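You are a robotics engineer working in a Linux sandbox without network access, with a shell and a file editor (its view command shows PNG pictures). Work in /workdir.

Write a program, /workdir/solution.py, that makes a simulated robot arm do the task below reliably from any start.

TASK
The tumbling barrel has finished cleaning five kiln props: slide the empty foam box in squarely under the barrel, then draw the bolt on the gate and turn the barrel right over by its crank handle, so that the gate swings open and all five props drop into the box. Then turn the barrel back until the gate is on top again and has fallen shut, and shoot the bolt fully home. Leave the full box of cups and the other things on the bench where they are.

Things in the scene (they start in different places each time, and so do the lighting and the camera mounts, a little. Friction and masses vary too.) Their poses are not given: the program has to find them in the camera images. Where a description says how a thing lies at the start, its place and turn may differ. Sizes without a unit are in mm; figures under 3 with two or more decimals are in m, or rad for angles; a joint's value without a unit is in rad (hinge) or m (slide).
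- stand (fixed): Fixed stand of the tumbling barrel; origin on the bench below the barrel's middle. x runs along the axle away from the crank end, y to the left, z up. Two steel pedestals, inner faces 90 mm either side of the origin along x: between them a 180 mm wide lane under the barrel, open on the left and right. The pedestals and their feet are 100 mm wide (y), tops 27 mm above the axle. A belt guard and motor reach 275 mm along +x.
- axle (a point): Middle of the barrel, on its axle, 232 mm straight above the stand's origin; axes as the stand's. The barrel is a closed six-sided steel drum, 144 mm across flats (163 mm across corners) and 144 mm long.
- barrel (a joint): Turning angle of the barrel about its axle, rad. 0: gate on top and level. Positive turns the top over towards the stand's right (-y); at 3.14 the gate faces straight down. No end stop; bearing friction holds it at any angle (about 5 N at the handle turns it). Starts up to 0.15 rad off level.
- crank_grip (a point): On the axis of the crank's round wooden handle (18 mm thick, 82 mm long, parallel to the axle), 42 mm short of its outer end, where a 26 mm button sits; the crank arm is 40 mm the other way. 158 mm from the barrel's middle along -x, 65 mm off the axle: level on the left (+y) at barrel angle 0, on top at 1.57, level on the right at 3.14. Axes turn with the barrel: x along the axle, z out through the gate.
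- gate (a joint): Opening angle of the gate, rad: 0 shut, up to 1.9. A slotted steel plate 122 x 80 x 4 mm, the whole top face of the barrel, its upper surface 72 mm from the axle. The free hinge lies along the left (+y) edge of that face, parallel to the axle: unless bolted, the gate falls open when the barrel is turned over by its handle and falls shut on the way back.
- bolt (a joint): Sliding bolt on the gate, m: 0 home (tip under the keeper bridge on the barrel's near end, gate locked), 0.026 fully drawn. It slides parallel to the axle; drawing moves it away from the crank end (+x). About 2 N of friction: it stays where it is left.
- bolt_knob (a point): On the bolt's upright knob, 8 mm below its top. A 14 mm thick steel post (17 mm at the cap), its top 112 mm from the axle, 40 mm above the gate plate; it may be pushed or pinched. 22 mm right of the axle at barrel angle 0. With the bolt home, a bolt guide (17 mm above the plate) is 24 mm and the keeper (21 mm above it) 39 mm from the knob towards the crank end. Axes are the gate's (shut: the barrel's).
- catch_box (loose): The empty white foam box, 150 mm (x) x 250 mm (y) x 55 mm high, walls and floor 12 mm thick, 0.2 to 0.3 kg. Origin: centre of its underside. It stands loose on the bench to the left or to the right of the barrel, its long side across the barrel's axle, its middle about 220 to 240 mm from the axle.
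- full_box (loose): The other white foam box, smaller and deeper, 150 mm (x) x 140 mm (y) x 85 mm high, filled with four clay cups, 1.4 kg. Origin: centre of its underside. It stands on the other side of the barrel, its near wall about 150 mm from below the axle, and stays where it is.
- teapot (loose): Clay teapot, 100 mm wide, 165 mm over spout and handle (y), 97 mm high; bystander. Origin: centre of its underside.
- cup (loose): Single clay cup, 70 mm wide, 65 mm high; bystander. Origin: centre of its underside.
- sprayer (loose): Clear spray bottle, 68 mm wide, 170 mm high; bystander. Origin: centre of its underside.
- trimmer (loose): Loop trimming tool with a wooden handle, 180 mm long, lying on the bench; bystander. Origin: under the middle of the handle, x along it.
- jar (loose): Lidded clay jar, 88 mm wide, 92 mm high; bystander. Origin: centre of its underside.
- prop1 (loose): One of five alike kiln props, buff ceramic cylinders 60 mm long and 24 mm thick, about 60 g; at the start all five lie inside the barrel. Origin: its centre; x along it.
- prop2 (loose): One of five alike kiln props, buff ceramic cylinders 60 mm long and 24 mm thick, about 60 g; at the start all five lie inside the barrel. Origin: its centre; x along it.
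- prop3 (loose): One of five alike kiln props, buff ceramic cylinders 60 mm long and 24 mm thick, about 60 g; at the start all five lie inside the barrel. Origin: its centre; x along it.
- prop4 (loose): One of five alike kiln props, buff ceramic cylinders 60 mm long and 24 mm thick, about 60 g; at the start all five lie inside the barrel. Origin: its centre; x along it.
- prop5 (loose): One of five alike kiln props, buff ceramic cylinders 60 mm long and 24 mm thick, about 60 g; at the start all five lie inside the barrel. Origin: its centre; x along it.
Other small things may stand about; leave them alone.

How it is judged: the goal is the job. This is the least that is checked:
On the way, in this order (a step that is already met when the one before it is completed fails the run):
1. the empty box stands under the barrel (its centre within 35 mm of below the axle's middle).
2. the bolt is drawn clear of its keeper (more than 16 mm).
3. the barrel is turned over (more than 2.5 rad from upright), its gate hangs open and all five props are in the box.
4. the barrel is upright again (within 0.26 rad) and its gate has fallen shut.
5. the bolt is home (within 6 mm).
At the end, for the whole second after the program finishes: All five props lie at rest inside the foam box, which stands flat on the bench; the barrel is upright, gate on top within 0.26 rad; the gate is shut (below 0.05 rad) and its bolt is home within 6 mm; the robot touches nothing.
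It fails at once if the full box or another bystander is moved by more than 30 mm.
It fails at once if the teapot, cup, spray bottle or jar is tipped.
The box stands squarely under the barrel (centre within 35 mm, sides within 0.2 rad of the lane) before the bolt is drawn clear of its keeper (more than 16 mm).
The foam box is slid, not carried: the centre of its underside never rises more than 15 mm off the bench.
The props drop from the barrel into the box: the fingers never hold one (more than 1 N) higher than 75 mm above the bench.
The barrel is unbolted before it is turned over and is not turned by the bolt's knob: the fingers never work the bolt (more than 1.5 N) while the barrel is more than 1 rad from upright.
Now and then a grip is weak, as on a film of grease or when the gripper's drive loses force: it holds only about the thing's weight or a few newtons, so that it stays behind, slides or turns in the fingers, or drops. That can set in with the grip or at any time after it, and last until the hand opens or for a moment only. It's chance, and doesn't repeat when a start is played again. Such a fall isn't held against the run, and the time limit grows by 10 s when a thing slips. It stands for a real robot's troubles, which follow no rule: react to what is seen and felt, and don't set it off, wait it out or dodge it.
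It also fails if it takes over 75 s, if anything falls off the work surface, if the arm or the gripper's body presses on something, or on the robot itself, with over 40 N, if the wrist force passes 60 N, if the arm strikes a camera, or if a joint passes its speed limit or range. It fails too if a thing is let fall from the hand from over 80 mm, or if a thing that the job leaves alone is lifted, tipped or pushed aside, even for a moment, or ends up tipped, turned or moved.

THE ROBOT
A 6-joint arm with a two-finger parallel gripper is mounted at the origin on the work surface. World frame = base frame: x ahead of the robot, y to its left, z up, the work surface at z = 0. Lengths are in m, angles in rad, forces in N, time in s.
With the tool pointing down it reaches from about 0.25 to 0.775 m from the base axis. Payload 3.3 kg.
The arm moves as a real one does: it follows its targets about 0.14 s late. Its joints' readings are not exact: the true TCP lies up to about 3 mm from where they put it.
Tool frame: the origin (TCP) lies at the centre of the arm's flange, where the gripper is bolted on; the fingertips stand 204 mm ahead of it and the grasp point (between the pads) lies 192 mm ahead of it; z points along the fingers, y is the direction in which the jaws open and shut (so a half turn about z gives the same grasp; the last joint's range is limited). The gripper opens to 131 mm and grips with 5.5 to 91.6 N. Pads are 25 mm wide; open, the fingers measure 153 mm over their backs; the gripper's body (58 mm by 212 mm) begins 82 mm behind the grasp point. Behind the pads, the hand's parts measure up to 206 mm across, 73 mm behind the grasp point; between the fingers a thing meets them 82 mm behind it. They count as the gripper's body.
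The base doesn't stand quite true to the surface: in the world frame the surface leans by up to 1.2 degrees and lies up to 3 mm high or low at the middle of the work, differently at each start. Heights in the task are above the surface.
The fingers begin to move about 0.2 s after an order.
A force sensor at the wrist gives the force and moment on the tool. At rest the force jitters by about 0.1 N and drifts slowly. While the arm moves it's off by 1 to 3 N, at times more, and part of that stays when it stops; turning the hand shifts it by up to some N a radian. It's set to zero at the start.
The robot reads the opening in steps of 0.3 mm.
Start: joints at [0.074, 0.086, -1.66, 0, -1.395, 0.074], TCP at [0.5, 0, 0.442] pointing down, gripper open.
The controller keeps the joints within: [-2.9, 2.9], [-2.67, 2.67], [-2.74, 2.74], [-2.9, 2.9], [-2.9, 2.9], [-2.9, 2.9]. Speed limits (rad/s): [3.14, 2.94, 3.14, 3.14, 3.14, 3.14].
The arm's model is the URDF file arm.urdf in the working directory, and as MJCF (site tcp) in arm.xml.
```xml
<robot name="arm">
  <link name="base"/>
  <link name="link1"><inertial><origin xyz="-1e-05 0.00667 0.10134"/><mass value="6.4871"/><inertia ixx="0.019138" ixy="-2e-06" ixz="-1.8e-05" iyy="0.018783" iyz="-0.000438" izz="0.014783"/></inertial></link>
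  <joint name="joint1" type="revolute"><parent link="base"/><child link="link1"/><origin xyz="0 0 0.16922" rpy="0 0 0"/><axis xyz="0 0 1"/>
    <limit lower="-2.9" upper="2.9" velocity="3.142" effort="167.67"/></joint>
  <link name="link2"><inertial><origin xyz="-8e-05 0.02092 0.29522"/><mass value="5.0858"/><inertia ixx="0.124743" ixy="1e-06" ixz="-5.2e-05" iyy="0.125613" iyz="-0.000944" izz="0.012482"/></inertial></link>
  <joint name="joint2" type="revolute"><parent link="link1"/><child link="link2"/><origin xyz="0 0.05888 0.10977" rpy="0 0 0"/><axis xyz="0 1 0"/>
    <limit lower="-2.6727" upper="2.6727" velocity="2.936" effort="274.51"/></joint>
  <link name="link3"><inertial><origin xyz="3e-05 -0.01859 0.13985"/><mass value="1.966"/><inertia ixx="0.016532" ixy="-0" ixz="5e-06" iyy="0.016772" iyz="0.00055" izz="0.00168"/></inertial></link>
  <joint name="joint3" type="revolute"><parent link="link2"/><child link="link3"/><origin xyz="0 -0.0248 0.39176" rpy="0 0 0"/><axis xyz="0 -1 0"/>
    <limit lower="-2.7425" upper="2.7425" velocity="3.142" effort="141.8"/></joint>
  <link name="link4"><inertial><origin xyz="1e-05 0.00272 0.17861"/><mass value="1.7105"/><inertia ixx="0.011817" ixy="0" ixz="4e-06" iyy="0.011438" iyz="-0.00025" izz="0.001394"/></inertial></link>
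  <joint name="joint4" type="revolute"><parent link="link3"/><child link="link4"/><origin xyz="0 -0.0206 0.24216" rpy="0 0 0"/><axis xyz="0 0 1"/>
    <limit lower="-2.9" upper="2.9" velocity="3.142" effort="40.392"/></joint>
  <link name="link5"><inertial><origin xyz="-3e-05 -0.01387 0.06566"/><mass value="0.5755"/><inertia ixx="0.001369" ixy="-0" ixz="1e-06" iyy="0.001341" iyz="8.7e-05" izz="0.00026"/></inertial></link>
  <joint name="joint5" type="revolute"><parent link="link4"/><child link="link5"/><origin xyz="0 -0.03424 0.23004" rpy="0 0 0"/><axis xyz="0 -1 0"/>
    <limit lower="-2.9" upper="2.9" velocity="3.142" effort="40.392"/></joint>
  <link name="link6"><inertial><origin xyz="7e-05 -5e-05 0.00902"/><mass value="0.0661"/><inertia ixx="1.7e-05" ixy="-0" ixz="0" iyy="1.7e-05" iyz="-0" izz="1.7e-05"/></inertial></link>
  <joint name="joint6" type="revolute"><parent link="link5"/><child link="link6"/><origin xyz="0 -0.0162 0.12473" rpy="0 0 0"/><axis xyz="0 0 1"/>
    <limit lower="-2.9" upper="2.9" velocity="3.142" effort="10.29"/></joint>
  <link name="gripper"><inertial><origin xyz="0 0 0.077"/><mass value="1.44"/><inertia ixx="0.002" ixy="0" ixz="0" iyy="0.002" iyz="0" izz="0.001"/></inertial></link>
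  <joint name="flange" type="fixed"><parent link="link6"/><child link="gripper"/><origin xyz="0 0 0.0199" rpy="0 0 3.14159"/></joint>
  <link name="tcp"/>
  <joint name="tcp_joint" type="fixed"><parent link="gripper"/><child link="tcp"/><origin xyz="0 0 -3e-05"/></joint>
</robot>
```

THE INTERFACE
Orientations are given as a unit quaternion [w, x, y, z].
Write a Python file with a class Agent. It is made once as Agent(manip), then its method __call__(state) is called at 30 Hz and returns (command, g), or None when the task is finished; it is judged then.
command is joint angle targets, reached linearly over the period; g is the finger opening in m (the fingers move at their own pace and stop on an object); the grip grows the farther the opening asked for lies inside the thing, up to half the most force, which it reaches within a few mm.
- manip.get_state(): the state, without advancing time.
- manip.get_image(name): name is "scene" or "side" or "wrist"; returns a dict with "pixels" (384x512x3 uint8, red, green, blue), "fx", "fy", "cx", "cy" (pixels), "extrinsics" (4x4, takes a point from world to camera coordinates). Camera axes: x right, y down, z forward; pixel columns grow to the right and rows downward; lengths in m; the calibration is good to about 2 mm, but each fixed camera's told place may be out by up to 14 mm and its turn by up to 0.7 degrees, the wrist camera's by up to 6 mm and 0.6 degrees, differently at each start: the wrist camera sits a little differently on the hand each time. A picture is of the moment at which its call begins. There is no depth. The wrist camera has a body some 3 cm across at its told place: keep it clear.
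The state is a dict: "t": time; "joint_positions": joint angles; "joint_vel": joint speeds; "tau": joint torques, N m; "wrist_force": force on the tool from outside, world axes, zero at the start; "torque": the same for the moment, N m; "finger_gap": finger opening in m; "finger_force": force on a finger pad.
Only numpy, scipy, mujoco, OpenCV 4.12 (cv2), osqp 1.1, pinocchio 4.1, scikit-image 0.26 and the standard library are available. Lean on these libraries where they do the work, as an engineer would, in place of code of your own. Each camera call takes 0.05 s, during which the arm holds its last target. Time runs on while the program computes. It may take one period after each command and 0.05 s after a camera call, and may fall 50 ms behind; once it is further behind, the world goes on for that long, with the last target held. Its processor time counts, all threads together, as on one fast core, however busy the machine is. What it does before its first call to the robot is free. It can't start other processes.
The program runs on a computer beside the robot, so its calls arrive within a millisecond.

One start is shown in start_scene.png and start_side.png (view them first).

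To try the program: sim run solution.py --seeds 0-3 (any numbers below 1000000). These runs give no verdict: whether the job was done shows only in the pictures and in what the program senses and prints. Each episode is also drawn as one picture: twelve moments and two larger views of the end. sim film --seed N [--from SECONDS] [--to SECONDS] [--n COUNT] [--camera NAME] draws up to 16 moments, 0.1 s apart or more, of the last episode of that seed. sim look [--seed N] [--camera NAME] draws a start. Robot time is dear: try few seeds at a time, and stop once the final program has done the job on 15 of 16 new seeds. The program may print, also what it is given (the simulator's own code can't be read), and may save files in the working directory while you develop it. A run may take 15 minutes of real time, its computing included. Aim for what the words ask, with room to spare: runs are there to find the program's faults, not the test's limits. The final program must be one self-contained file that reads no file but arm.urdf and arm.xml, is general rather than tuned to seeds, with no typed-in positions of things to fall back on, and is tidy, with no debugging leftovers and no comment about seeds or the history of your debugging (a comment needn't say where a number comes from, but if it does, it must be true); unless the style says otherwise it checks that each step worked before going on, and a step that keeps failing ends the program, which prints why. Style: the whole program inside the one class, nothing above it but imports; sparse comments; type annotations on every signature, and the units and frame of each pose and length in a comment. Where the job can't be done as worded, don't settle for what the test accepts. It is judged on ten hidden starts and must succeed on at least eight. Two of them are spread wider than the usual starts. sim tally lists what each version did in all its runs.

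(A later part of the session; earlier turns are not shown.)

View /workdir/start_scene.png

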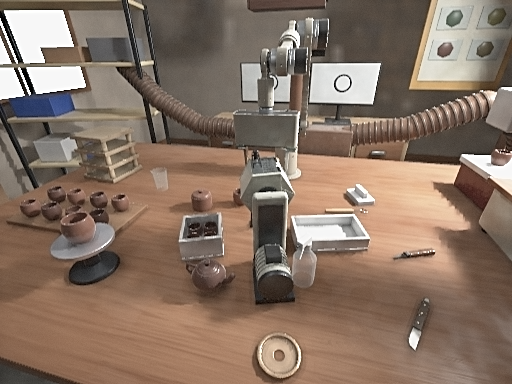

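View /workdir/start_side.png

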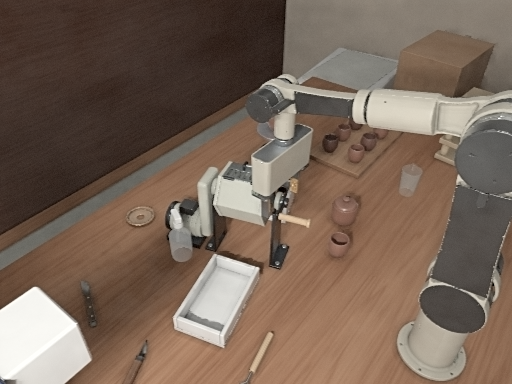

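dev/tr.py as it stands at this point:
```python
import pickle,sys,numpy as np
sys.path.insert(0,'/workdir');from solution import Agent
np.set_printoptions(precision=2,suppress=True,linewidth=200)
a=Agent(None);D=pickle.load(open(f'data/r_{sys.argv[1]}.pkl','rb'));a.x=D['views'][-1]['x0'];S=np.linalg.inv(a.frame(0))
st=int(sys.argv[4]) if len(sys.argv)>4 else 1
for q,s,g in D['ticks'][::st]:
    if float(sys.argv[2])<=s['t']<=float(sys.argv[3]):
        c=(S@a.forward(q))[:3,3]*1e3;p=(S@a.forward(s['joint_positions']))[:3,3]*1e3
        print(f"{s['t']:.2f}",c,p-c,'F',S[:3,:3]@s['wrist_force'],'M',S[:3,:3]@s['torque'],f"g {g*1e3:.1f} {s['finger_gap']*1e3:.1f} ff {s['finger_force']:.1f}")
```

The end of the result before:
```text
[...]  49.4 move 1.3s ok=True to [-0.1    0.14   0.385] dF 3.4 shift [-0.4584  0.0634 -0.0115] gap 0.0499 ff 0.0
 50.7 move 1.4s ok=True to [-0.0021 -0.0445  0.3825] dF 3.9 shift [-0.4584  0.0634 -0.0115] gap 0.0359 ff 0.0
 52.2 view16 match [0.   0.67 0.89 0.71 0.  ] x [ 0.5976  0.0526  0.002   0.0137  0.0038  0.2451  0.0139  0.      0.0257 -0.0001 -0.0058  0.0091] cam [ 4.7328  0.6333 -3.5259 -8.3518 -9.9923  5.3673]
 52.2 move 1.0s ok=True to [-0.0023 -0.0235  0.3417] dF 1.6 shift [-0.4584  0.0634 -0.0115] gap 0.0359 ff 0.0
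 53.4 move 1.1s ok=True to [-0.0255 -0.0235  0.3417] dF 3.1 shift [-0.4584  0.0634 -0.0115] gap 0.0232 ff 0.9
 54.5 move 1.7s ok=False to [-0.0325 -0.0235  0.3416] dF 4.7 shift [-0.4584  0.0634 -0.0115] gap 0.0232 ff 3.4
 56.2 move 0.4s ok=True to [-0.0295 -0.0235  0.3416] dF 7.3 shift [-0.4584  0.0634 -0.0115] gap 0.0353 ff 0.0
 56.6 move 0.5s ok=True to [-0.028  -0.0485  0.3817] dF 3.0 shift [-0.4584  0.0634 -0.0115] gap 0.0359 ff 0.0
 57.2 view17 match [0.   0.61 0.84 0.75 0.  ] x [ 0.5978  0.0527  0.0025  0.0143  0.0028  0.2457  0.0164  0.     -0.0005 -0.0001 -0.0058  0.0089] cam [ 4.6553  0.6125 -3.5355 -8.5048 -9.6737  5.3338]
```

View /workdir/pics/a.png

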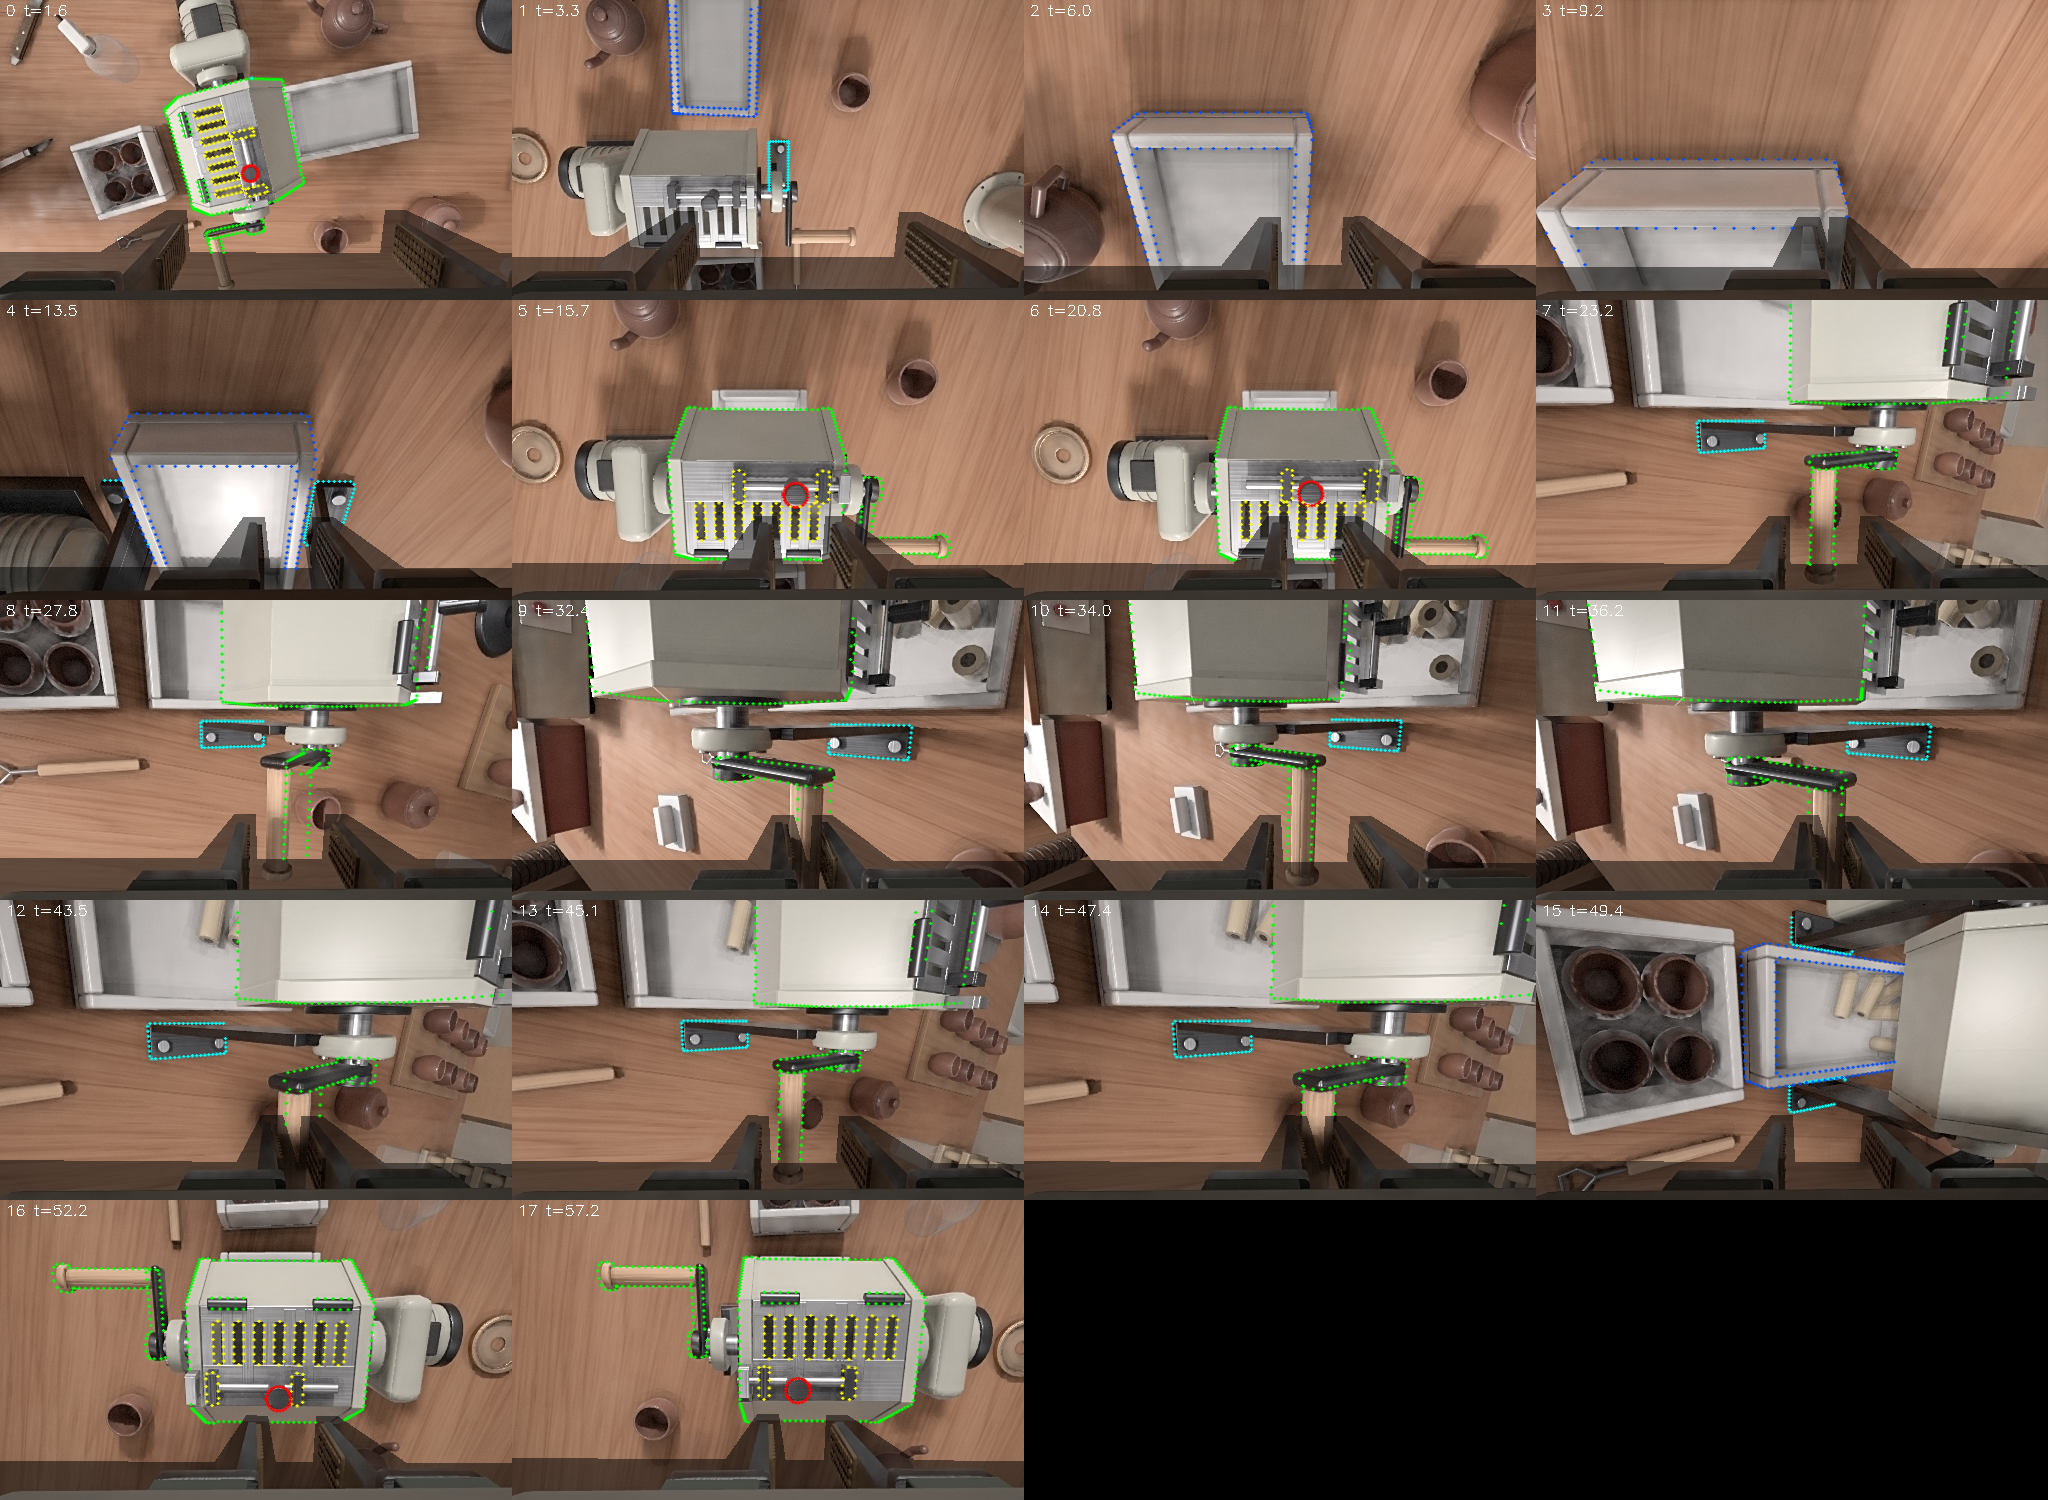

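```bash
cd /workdir; python dev/tr.py b58e9ad0 24.3 26.6 2; echo; python dev/tr.py b58e9ad0 39.4 43.6 3; echo; python dev/tr.py b58e9ad0 8 9.4 2; echo;  python dev/tr.py b58e9ad0 19.3 20.2 1
```

View /workdir/pics/film_7_0.png

```text
24.30 [-157.73   63.32  224.86] [0.14 0.09 0.18] F [-0.26 -0.68 -1.39] M [ 0.87  0.02 -0.01] g 17.6 49.9 ff 0.0
24.37 [-157.73   63.32  224.86] [0.17 0.1  0.18] F [-0.39 -0.26 -1.33] M [0.86 0.01 0.  ] g 17.6 47.2 ff 0.0
24.43 [-157.73   63.32  224.86] [0.18 0.1  0.17] F [-0.16 -0.67 -1.36] M [ 0.86  0.02 -0.  ] g 17.6 35.6 ff 0.0
24.50 [-157.73   63.32  224.86] [0.19 0.1  0.17] F [-0.44 -0.7  -1.38] M [ 0.87  0.02 -0.  ] g 17.6 22.9 ff 0.0
24.57 [-157.73   63.32  224.86] [ 0.26 -0.18  0.42] F [-3.61 -7.46  3.77] M [-0.86  0.47 -0.55] g 17.6 19.0 ff 4.2
24.63 [-157.73   63.32  224.86] [ 0.23 -0.57  0.38] F [-1.66 -5.33  0.41] M [-0.21  0.12 -0.24] g 17.6 18.1 ff 4.5
24.70 [-157.73   63.32  224.86] [ 0.23 -0.61  0.38] F [-1.38 -3.8   1.23] M [-0.07  0.01 -0.25] g 17.6 17.8 ff 10.5
24.77 [-157.73   63.28  224.9 ] [ 0.23 -0.57  0.34] F [-1.34 -3.96  1.49] M [-0.08  0.   -0.25] g 17.6 17.8 ff 11.0
24.83 [-157.73   63.27  225.03] [ 0.23 -0.56  0.21] F [-1.42 -3.65  1.67] M [-0.08  0.01 -0.26] g 17.6 17.8 ff 11.0
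24.90 [-157.73   63.27  225.3 ] [ 0.23 -0.56 -0.06] F [-1.26 -3.9   1.52] M [-0.08  0.01 -0.26] g 17.6 17.8 ff 11.1
24.97 [-157.73   63.31  225.76] [ 0.24 -0.64 -0.53] F [-1.89 -0.6   2.41] M [ 0.28  0.07 -0.35] g 17.6 17.8 ff 11.2
25.03 [-157.73   63.39  226.45] [ 0.23 -0.76 -1.24] F [-1.33  3.35  2.88] M [ 0.78  0.   -0.31] g 17.6 17.8 ff 11.6
25.10 [-157.73   63.46  227.4 ] [ 0.21 -0.85 -2.56] F [0.47 2.44 4.38] M [ 0.33 -0.41  0.01] g 17.6 17.8 ff 12.2
25.17 [-157.72   63.54  228.65] [ 0.2  -0.99 -4.06] F [2.99 2.63 3.74] M [ 0.44 -0.76  0.34] g 17.6 17.8 ff 12.6
25.23 [-157.64   63.6   230.22] [ 0.11 -1.   -5.58] F [ 5.61 -0.85 -1.33] M [ 0.74 -1.19  0.75] g 17.6 17.8 ff 12.8
25.30 [-157.5    63.62  232.12] [-0.09 -0.91 -7.13] F [ 7.7  -1.93 -4.62] M [ 0.98 -1.5   1.07] g 17.6 17.8 ff 12.8
25.37 [-157.35   63.56  234.37] [-0.22 -0.74 -8.3 ] F [ 7.68 -1.36 -5.35] M [ 1.2  -1.49  1.04] g 17.6 17.8 ff 12.8
25.43 [-157.2    63.39  236.98] [-0.38 -0.45 -9.46] F [ 8.07 -1.62 -7.59] M [ 1.47 -1.47  0.99] g 17.6 17.8 ff 12.8
25.50 [-157.03   63.07  239.93] [ -0.57  -0.01 -10.74] F [ 8.35 -0.95 -8.57] M [ 1.76 -1.46  0.9 ] g 17.6 17.8 ff 12.8
25.57 [-156.88   62.55  243.22] [ -0.7    0.65 -11.93] F [ 7.59  0.44 -9.3 ] M [ 2.04 -1.38  0.76] g 17.6 17.8 ff 12.9
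25.63 [-156.76   61.76  246.82] [ -0.81   1.49 -13.01] F [ 6.12  2.67 -8.51] M [ 2.31 -1.25  0.61] g 17.6 17.8 ff 12.9
25.70 [-156.69   60.68  250.7 ] [ -0.86   2.53 -13.99] F [ 4.68  5.08 -7.65] M [ 2.62 -1.12  0.48] g 17.6 17.8 ff 12.9
25.77 [-156.63   59.29  254.85] [ -0.91   3.71 -14.9 ] F [ 4.93  8.33 -6.46] M [ 2.96 -0.98  0.35] g 17.6 17.8 ff 13.0
25.83 [-156.59   57.51  259.19] [ -0.92   5.1  -15.67] F [ 4.1  10.44 -5.8 ] M [ 3.32 -0.83  0.24] g 17.6 17.8 ff 13.0
25.90 [-156.55   55.29  263.67] [ -0.94   6.66 -16.31] F [ 3.35 14.26 -5.79] M [ 3.76 -0.74  0.15] g 17.6 17.8 ff 13.1
25.97 [-156.54   52.62  268.25] [ -0.91   8.35 -16.68] F [ 1.82 16.81 -2.9 ] M [ 4.07 -0.53  0.02] g 17.6 17.8 ff 13.2
26.03 [-156.55   49.46  272.82] [ -0.88  10.18 -16.8 ] F [ 1.2  19.09 -1.21] M [ 4.49 -0.39 -0.08] g 17.6 17.8 ff 13.3
26.10 [-156.55   45.78  277.31] [ -0.84  12.09 -16.67] F [ 0.64 22.35  2.22] M [ 4.85 -0.21 -0.16] g 17.6 17.8 ff 13.5
26.17 [-157.36   55.62  265.42] [0. 0. 0.] F [-0.26 25.47  3.18] M [ 5.22 -0.02 -0.24] g 50.0 17.8 ff 13.6
26.23 [-157.36   55.62  265.42] [ 0.09 -2.56  4.74] F [-6.06 10.39  6.16] M [ 2.79  1.05 -0.5 ] g 50.0 17.8 ff 9.7
26.30 [-157.36   55.62  265.42] [ 0.44 -3.34  5.55] F [-10.63   5.38  10.24] M [ 0.73  2.01 -0.9 ] g 50.0 17.8 ff 9.3
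26.37 [-157.36   55.62  265.42] [ 0.58 -2.48  3.86] F [-3.64  6.96  8.99] M [ 1.15  0.52 -0.35] g 50.0 17.8 ff 11.0
26.43 [-157.36   55.62  265.42] [ 0.08 -1.67  1.63] F [-0.61 -0.3  -1.47] M [0.52 0.03 0.01] g 50.0 25.8 ff 0.0
26.50 [-157.36   55.62  265.42] [-0.33 -1.28  0.34] F [-0.77  0.2  -0.91] M [ 0.5   0.03 -0.02] g 50.0 39.5 ff 0.0
26.57 [-157.36   55.62  265.42] [-0.26 -1.11  0.16] F [-0.59 -0.16 -0.73] M [ 0.48  0.01 -0.  ] g 50.0 47.5 ff 0.0

39.40 [-154.65  -63.31  222.68] [-0.02  0.71  0.33] F [-1.29 -2.83  5.1 ] M [-0.65  0.16  0.09] g 17.6 17.8 ff 9.8
39.50 [-154.65  -63.33  222.76] [-0.03  0.71  0.28] F [-1.49 -0.81  2.98] M [-0.75  0.18  0.08] g 17.6 17.8 ff 9.8
39.60 [-154.65  -63.38  223.09] [-0.03  0.76 -0.05] F [-1.2   0.42  2.32] M [-0.67  0.18  0.07] g 17.6 17.8 ff 9.8
39.70 [-154.64  -63.5   223.84] [-0.03  0.87 -0.8 ] F [-1.52  0.89  1.8 ] M [-0.65  0.21  0.1 ] g 17.6 17.8 ff 9.8
39.80 [-154.62  -63.69  225.12] [-0.05  1.06 -2.08] F [-1.73  1.17  1.49] M [-0.65  0.19  0.11] g 17.6 17.8 ff 9.8
39.90 [-154.58  -63.83  227.07] [-0.12  1.1  -3.67] F [ 3.86  8.48 -4.05] M [-0.42 -0.62 -0.56] g 17.6 17.8 ff 9.6
40.00 [-154.54  -63.73  229.74] [-0.13  0.67 -4.53] F [ 0.78 12.65 -5.75] M [-0.07 -0.19 -0.18] g 17.6 17.8 ff 9.6
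40.10 [-154.51  -63.46  233.17] [-0.15  0.03 -5.2 ] F [-2.07 12.05 -5.64] M [-0.03  0.14  0.07] g 17.6 17.8 ff 9.7
40.20 [-154.46  -63.01  237.38] [-0.2  -0.65 -6.67] F [-1.05 10.15 -6.08] M [-0.36  0.11  0.07] g 17.6 17.8 ff 9.7
40.30 [-154.42  -62.22  242.35] [-0.26 -1.56 -8.21] F [-1.57  9.05 -7.31] M [-0.69  0.1   0.07] g 17.6 17.8 ff 9.7
40.40 [-154.36  -60.92  248.01] [-0.32 -2.77 -9.61] F [-1.72  6.07 -7.33] M [-0.99  0.11  0.09] g 17.6 17.8 ff 9.7
40.50 [-154.3   -58.92  254.27] [ -0.4   -4.32 -10.83] F [-0.98  2.75 -7.75] M [-1.26  0.18  0.14] g 17.6 17.8 ff 9.7
40.60 [-154.24  -56.03  260.94] [ -0.49  -6.2  -11.79] F [-1.8   0.21 -8.2 ] M [-1.77  0.2   0.13] g 17.6 17.8 ff 9.8
40.70 [-154.18  -52.09  267.81] [ -0.58  -8.32 -11.91] F [-2.58 -4.16 -6.5 ] M [-2.02  0.33  0.19] g 17.6 17.8 ff 9.8
40.80 [-154.13  -46.94  274.55] [ -0.67 -10.78 -11.73] F [-3.42 -5.49 -6.04] M [-2.26  0.43  0.21] g 17.6 17.8 ff 9.8
40.90 [-154.1   -40.53  280.85] [ -0.74 -13.48 -11.02] F [-3.28 -7.89 -4.3 ] M [-2.55  0.54  0.24] g 17.6 17.8 ff 9.9
41.00 [-154.11  -32.95  286.36] [ -0.79 -16.2   -9.57] F [ -4.82 -10.68  -2.08] M [-2.81  0.71  0.23] g 17.6 17.8 ff 9.9
41.10 [-154.17  -24.37  290.87] [ -0.79 -18.71  -7.44] F [ -5.68 -13.09   2.42] M [-3.08  0.91  0.24] g 17.6 17.8 ff 10.0
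41.20 [-154.3   -15.03  294.12] [ -0.75 -20.86  -4.69] F [ -6.71 -14.8    6.75] M [-3.29  1.14  0.2 ] g 17.6 17.8 ff 10.1
41.30 [-154.44   -5.19  295.96] [ -0.69 -22.43  -1.41] F [ -6.16 -16.16  11.15] M [-3.43  1.38  0.14] g 17.6 17.8 ff 10.1
41.40 [-154.6     4.8   296.13] [ -0.41 -22.73   2.  ] F [ -5.94 -13.6   10.83] M [-2.93  1.17  0.06] g 17.6 17.8 ff 10.0
41.50 [-154.72   14.57  294.59] [ -0.15 -21.63   4.98] F [-4.78 -9.81  9.58] M [-2.36  0.92 -0.03] g 17.6 17.8 ff 10.0
41.60 [-154.82   23.75  291.55] [ -0.03 -20.14   7.56] F [-3.85 -8.67  9.34] M [-2.01  0.73 -0.09] g 17.6 17.8 ff 10.1
41.70 [-154.92   32.04  287.2 ] [  0.01 -18.32   9.76] F [-3.3  -7.74  8.1 ] M [-1.72  0.63 -0.15] g 17.6 17.8 ff 10.2
41.80 [-155.03   39.27  281.89] [  0.04 -16.24  11.47] F [-4.38 -5.63  8.96] M [-1.46  0.59 -0.2 ] g 17.6 17.8 ff 10.4
41.90 [-155.14   45.32  275.95] [  0.09 -13.99  13.75] F [-2.55 -7.16  4.66] M [-1.35  0.3  -0.21] g 17.6 17.8 ff 10.4
42.00 [-155.22   50.19  269.72] [  0.13 -11.83  15.66] F [-2.54 -4.85  6.66] M [-1.21  0.46 -0.28] g 17.6 17.8 ff 10.4
42.10 [-155.46   53.93  263.5 ] [ 0.46 -9.23 15.72] F [-9.37 -0.88  9.08] M [-0.67  1.56 -0.73] g 17.6 17.8 ff 10.5
42.20 [-155.8    56.68  257.55] [ 0.97 -6.47 14.58] F [-8.89  1.59  8.1 ] M [-0.25  1.76 -0.92] g 17.6 17.8 ff 10.7
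42.30 [-156.08   58.58  252.07] [ 1.24 -4.47 13.52] F [-8.21  0.78  8.03] M [-0.08  1.52 -0.9 ] g 17.6 17.8 ff 10.9
42.40 [-156.36   59.81  247.2 ] [ 1.47 -2.93 12.43] F [-8.35  2.38  7.25] M [ 0.04  1.29 -0.88] g 17.6 17.8 ff 11.0
42.50 [-156.6    60.52  243.04] [ 1.68 -1.71 11.12] F [-7.95  1.93  6.63] M [ 0.17  1.08 -0.83] g 17.6 17.8 ff 11.1
42.60 [-156.81   60.9   239.64] [ 1.87 -0.79  9.72] F [-6.36  2.73  6.21] M [ 0.29  0.9  -0.75] g 17.6 17.8 ff 11.2
42.70 [-156.93   61.06  236.98] [ 1.97 -0.17  8.32] F [-4.87  3.39  5.92] M [ 0.38  0.72 -0.69] g 17.6 17.8 ff 11.3
42.80 [-157.03   61.13  235.04] [2.04 0.21 7.  ] F [-4.46  3.65  5.55] M [ 0.47  0.62 -0.63] g 17.6 17.8 ff 11.3
42.90 [-157.09   61.16  233.74] [2.08 0.41 5.79] F [-4.32  4.31  4.6 ] M [ 0.51  0.54 -0.6 ] g 17.6 17.8 ff 11.3
43.00 [-157.15   61.19  232.99] [2.15 0.5  4.77] F [-4.1   3.69  5.16] M [ 0.53  0.5  -0.58] g 17.6 17.8 ff 11.4
43.10 [-157.19   61.2   232.65] [2.18 0.54 3.98] F [-4.    3.27  4.9 ] M [ 0.52  0.46 -0.55] g 17.6 17.8 ff 11.4
43.20 [-157.23   61.22  232.57] [2.22 0.54 3.46] F [-3.89  3.77  4.62] M [ 0.53  0.42 -0.53] g 17.6 17.8 ff 11.3
43.30 [-157.25   61.23  232.57] [2.24 0.53 3.25] F [-3.79  3.28  5.13] M [ 0.52  0.42 -0.52] g 17.6 17.8 ff 11.3
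43.40 [-157.27   61.24  232.57] [2.26 0.53 3.24] F [-3.51  3.01  4.74] M [ 0.52  0.4  -0.49] g 17.6 17.8 ff 11.2
43.55 [-157.27   61.24  232.57] [2.26 0.53 3.24] F [-3.54  3.45  4.59] M [ 0.54  0.38 -0.48] g 50.0 17.8 ff 11.2

8.05 [ -64.03 -310.98   38.68] [ 0.12 -0.14 -0.73] F [ 1.55 -2.66  1.86] M [-0.54  0.12 -0.02] g 11.6 11.9 ff 15.5
8.12 [ -64.03 -310.98   38.68] [ 0.13 -0.14 -0.73] F [ 1.35 -2.75  2.06] M [-0.54  0.12 -0.02] g 11.6 11.9 ff 15.5
8.18 [ -64.04 -310.88   38.68] [ 0.13 -0.24 -0.73] F [ 1.45 -2.99  2.07] M [-0.53  0.12 -0.01] g 11.6 11.9 ff 15.5
8.25 [ -64.09 -310.28   38.68] [ 0.18 -0.85 -0.72] F [ 1.42 -2.93  2.28] M [-0.54  0.12 -0.02] g 11.6 11.9 ff 15.5
8.32 [ -64.2  -308.89   38.67] [ 0.29 -2.22 -0.72] F [ 1.57 -2.67  2.08] M [-0.54  0.12 -0.01] g 11.6 11.9 ff 15.5
8.38 [ -64.38 -306.66   38.84] [ 0.37 -4.37 -0.93] F [ 2.84 -4.52 11.75] M [-0.3  -0.26 -0.14] g 11.6 11.9 ff 15.2
8.45 [ -64.61 -303.68   39.08] [ 0.22 -6.98 -1.16] F [ 3.25 -3.93 11.39] M [-0.17 -0.36 -0.25] g 11.6 11.9 ff 15.7
8.52 [ -64.89 -300.16   39.32] [-0.69 -9.33 -1.41] F [ 2.37 -3.52 11.3 ] M [-0.17 -0.24 -0.22] g 11.6 11.9 ff 15.3
8.58 [ -65.18 -296.39   39.52] [ -1.39 -11.25  -1.62] F [ 1.78 -4.57  9.63] M [-0.42 -0.03 -0.15] g 11.6 11.9 ff 15.4
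8.65 [ -65.46 -292.71   39.67] [ -1.81 -11.98  -1.79] F [ 0.95 -5.84  8.22] M [-0.48  0.04 -0.11] g 11.6 11.9 ff 15.3
8.72 [ -65.71 -289.41   39.81] [ -2.08 -11.62  -1.94] F [ 1.29 -4.45  8.44] M [-0.54  0.06 -0.09] g 11.6 11.9 ff 15.2
8.78 [ -65.91 -286.78   39.92] [ -2.29 -10.44  -2.06] F [ 2.34 -3.92  6.25] M [-0.56  0.05 -0.07] g 11.6 11.9 ff 15.1
8.85 [ -66.05 -284.96   39.98] [-2.49 -8.65 -2.13] F [ 0.7  -3.01  4.65] M [-0.59  0.06 -0.07] g 11.6 11.9 ff 15.1
8.92 [ -66.12 -283.99   40.04] [-2.7  -6.54 -2.21] F [ 0.77 -3.16  4.84] M [-0.61  0.05 -0.07] g 11.6 11.9 ff 15.0
8.98 [ -66.14 -283.69   40.06] [-2.74 -4.41 -2.24] F [ 0.49 -3.29  2.52] M [-0.73  0.11 -0.04] g 11.6 11.9 ff 15.0
9.05 [ -66.14 -283.67   40.06] [-2.47 -2.44 -2.24] F [ 0.37 -2.64 -1.13] M [-0.78  0.1  -0.04] g 11.6 11.9 ff 14.9
9.12 [ -66.14 -283.67   40.06] [-2.06 -1.03 -2.17] F [ 0.66 -2.28 -2.21] M [-0.78  0.12 -0.03] g 11.6 11.9 ff 15.1
9.18 [ -66.14 -283.67   40.06] [-1.54 -0.31 -1.89] F [ 0.97 -2.1  -2.28] M [-0.79  0.13 -0.04] g 11.6 11.9 ff 15.1
9.25 [ -66.14 -283.67   40.06] [-1.04 -0.05 -1.49] F [ 1.06 -2.11 -2.14] M [-0.79  0.12 -0.03] g 11.6 11.9 ff 15.1
9.37 [ -66.14 -283.55   40.06] [-0.53  0.07 -0.89] F [ 1.39 -2.25 -2.33] M [-0.79  0.12 -0.04] g 11.6 11.9 ff 15.1

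19.30 [  2.3  -12.57 343.53] [-0.82 -0.16  0.04] F [-1.02 -3.8  -0.59] M [-0.35  0.36 -0.03] g 23.0 23.2 ff 0.9
19.33 [  2.47 -12.57 343.54] [-0.81 -0.12  0.05] F [-1.02 -3.86 -1.15] M [-0.35  0.36 -0.02] g 23.0 23.2 ff 0.9
19.37 [  2.63 -12.57 343.54] [-0.82 -0.11  0.04] F [-0.97 -3.94 -0.85] M [-0.34  0.37 -0.03] g 23.0 23.2 ff 0.9
19.40 [  2.8  -12.57 343.54] [-0.82 -0.11  0.03] F [-1.01 -4.17 -0.94] M [-0.35  0.36 -0.03] g 23.0 23.2 ff 0.9
19.43 [  2.97 -12.57 343.54] [-0.82 -0.1   0.03] F [-0.79 -3.69 -0.51] M [-0.36  0.36 -0.03] g 23.0 23.2 ff 0.9
19.47 [  3.13 -12.57 343.54] [-0.82 -0.08  0.03] F [-1.09 -3.87 -0.66] M [-0.34  0.35 -0.03] g 23.0 23.2 ff 0.9
19.50 [  3.3  -12.57 343.54] [-0.82 -0.07  0.02] F [-0.78 -3.82 -0.58] M [-0.35  0.36 -0.03] g 23.0 23.2 ff 0.9
19.53 [  3.47 -12.57 343.54] [-0.81 -0.06  0.02] F [-0.82 -3.86 -0.72] M [-0.34  0.35 -0.02] g 23.0 23.2 ff 0.9
19.57 [  3.63 -12.57 343.54] [-0.82 -0.05  0.01] F [-0.74 -4.11 -0.36] M [-0.36  0.42 -0.03] g 23.0 23.2 ff 1.2
19.60 [  3.8  -12.56 343.54] [-0.96 -0.05 -0.01] F [-1.66 -3.96 -0.45] M [-0.39  0.62 -0.05] g 23.0 23.2 ff 1.5
19.63 [  3.97 -12.56 343.54] [-1.1  -0.06 -0.03] F [-2.07 -3.87 -0.31] M [-0.42  0.7  -0.05] g 23.0 23.2 ff 1.8
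19.67 [  4.13 -12.56 343.54] [-1.23 -0.06 -0.05] F [-3.23 -3.97 -0.44] M [-0.45  0.89 -0.06] g 23.0 23.2 ff 2.2
19.70 [  4.3  -12.56 343.55] [-1.36 -0.07 -0.08] F [-3.68 -4.48 -0.53] M [-0.49  1.04 -0.07] g 23.0 23.2 ff 2.5
19.73 [  4.47 -12.56 343.55] [-1.49 -0.08 -0.1 ] F [-4.53 -4.45  0.11] M [-0.49  1.21 -0.09] g 23.0 23.2 ff 2.9
19.77 [  4.63 -12.56 343.55] [-1.63 -0.09 -0.13] F [-4.92 -4.48 -0.06] M [-0.49  1.31 -0.09] g 23.0 23.2 ff 3.1
19.80 [  2.99 -12.66 343.38] [0.05 0.   0.  ] F [-5.56 -4.03  0.35] M [-0.49  1.44 -0.1 ] g 36.0 23.2 ff 3.4
19.83 [  2.73 -12.66 343.38] [ 0.33  0.   -0.  ] F [-6.22 -4.28  0.49] M [-0.47  1.57 -0.1 ] g 36.0 23.2 ff 3.7
19.87 [  2.21 -12.66 343.38] [ 0.85  0.   -0.01] F [-6.16 -4.73  0.68] M [-0.48  1.54 -0.11] g 36.0 23.2 ff 3.7
19.90 [  1.54 -12.66 343.37] [ 1.48  0.   -0.03] F [-5.3  -4.3   0.65] M [-0.5   1.29 -0.08] g 36.0 23.2 ff 3.0
19.93 [  0.86 -12.66 343.37] [ 2.15  0.   -0.02] F [-4.87 -4.21  0.49] M [-0.5   1.29 -0.08] g 36.0 23.2 ff 3.1
19.97 [  0.35 -12.66 343.37] [ 2.67  0.   -0.01] F [-4.74 -4.63  0.93] M [-0.51  1.29 -0.08] g 36.0 23.2 ff 3.1
20.00 [  0.08 -12.66 343.37] [ 2.93  0.01 -0.02] F [-4.87 -4.4   0.8 ] M [-0.52  1.28 -0.09] g 36.0 23.2 ff 3.1
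20.03 [  0.04 -12.66 343.37] [ 3.08  0.14 -0.03] F [ 0.39 -1.57 -0.1 ] M [ 0.07  0.03 -0.02] g 36.0 25.8 ff 0.0
20.07 [  0.04 -12.66 343.37] [ 2.93  0.32 -0.19] F [ 2.04 -2.04 -0.29] M [ 0.03 -0.09 -0.01] g 36.0 30.6 ff 0.0
20.10 [  0.04 -12.66 343.37] [ 2.47  0.44 -0.45] F [ 1.47 -2.56 -0.01] M [ 0.   -0.06 -0.01] g 36.0 33.3 ff 0.0
20.13 [  0.04 -12.66 343.37] [ 1.86  0.5  -0.69] F [ 1.24 -2.56 -0.03] M [-0.   -0.03 -0.02] g 36.0 34.7 ff 0.0
20.17 [  0.03 -12.53 343.57] [ 1.26  0.42 -1.07] F [ 1.05 -2.4   0.01] M [ 0.01 -0.04 -0.02] g 36.0 35.3 ff 0.0
20.20 [ -0.04 -11.77 344.79] [ 0.81 -0.29 -2.34] F [ 1.07 -2.41  0.08] M [ 0.01 -0.03 -0.01] g 36.0 35.6 ff 0.0
```

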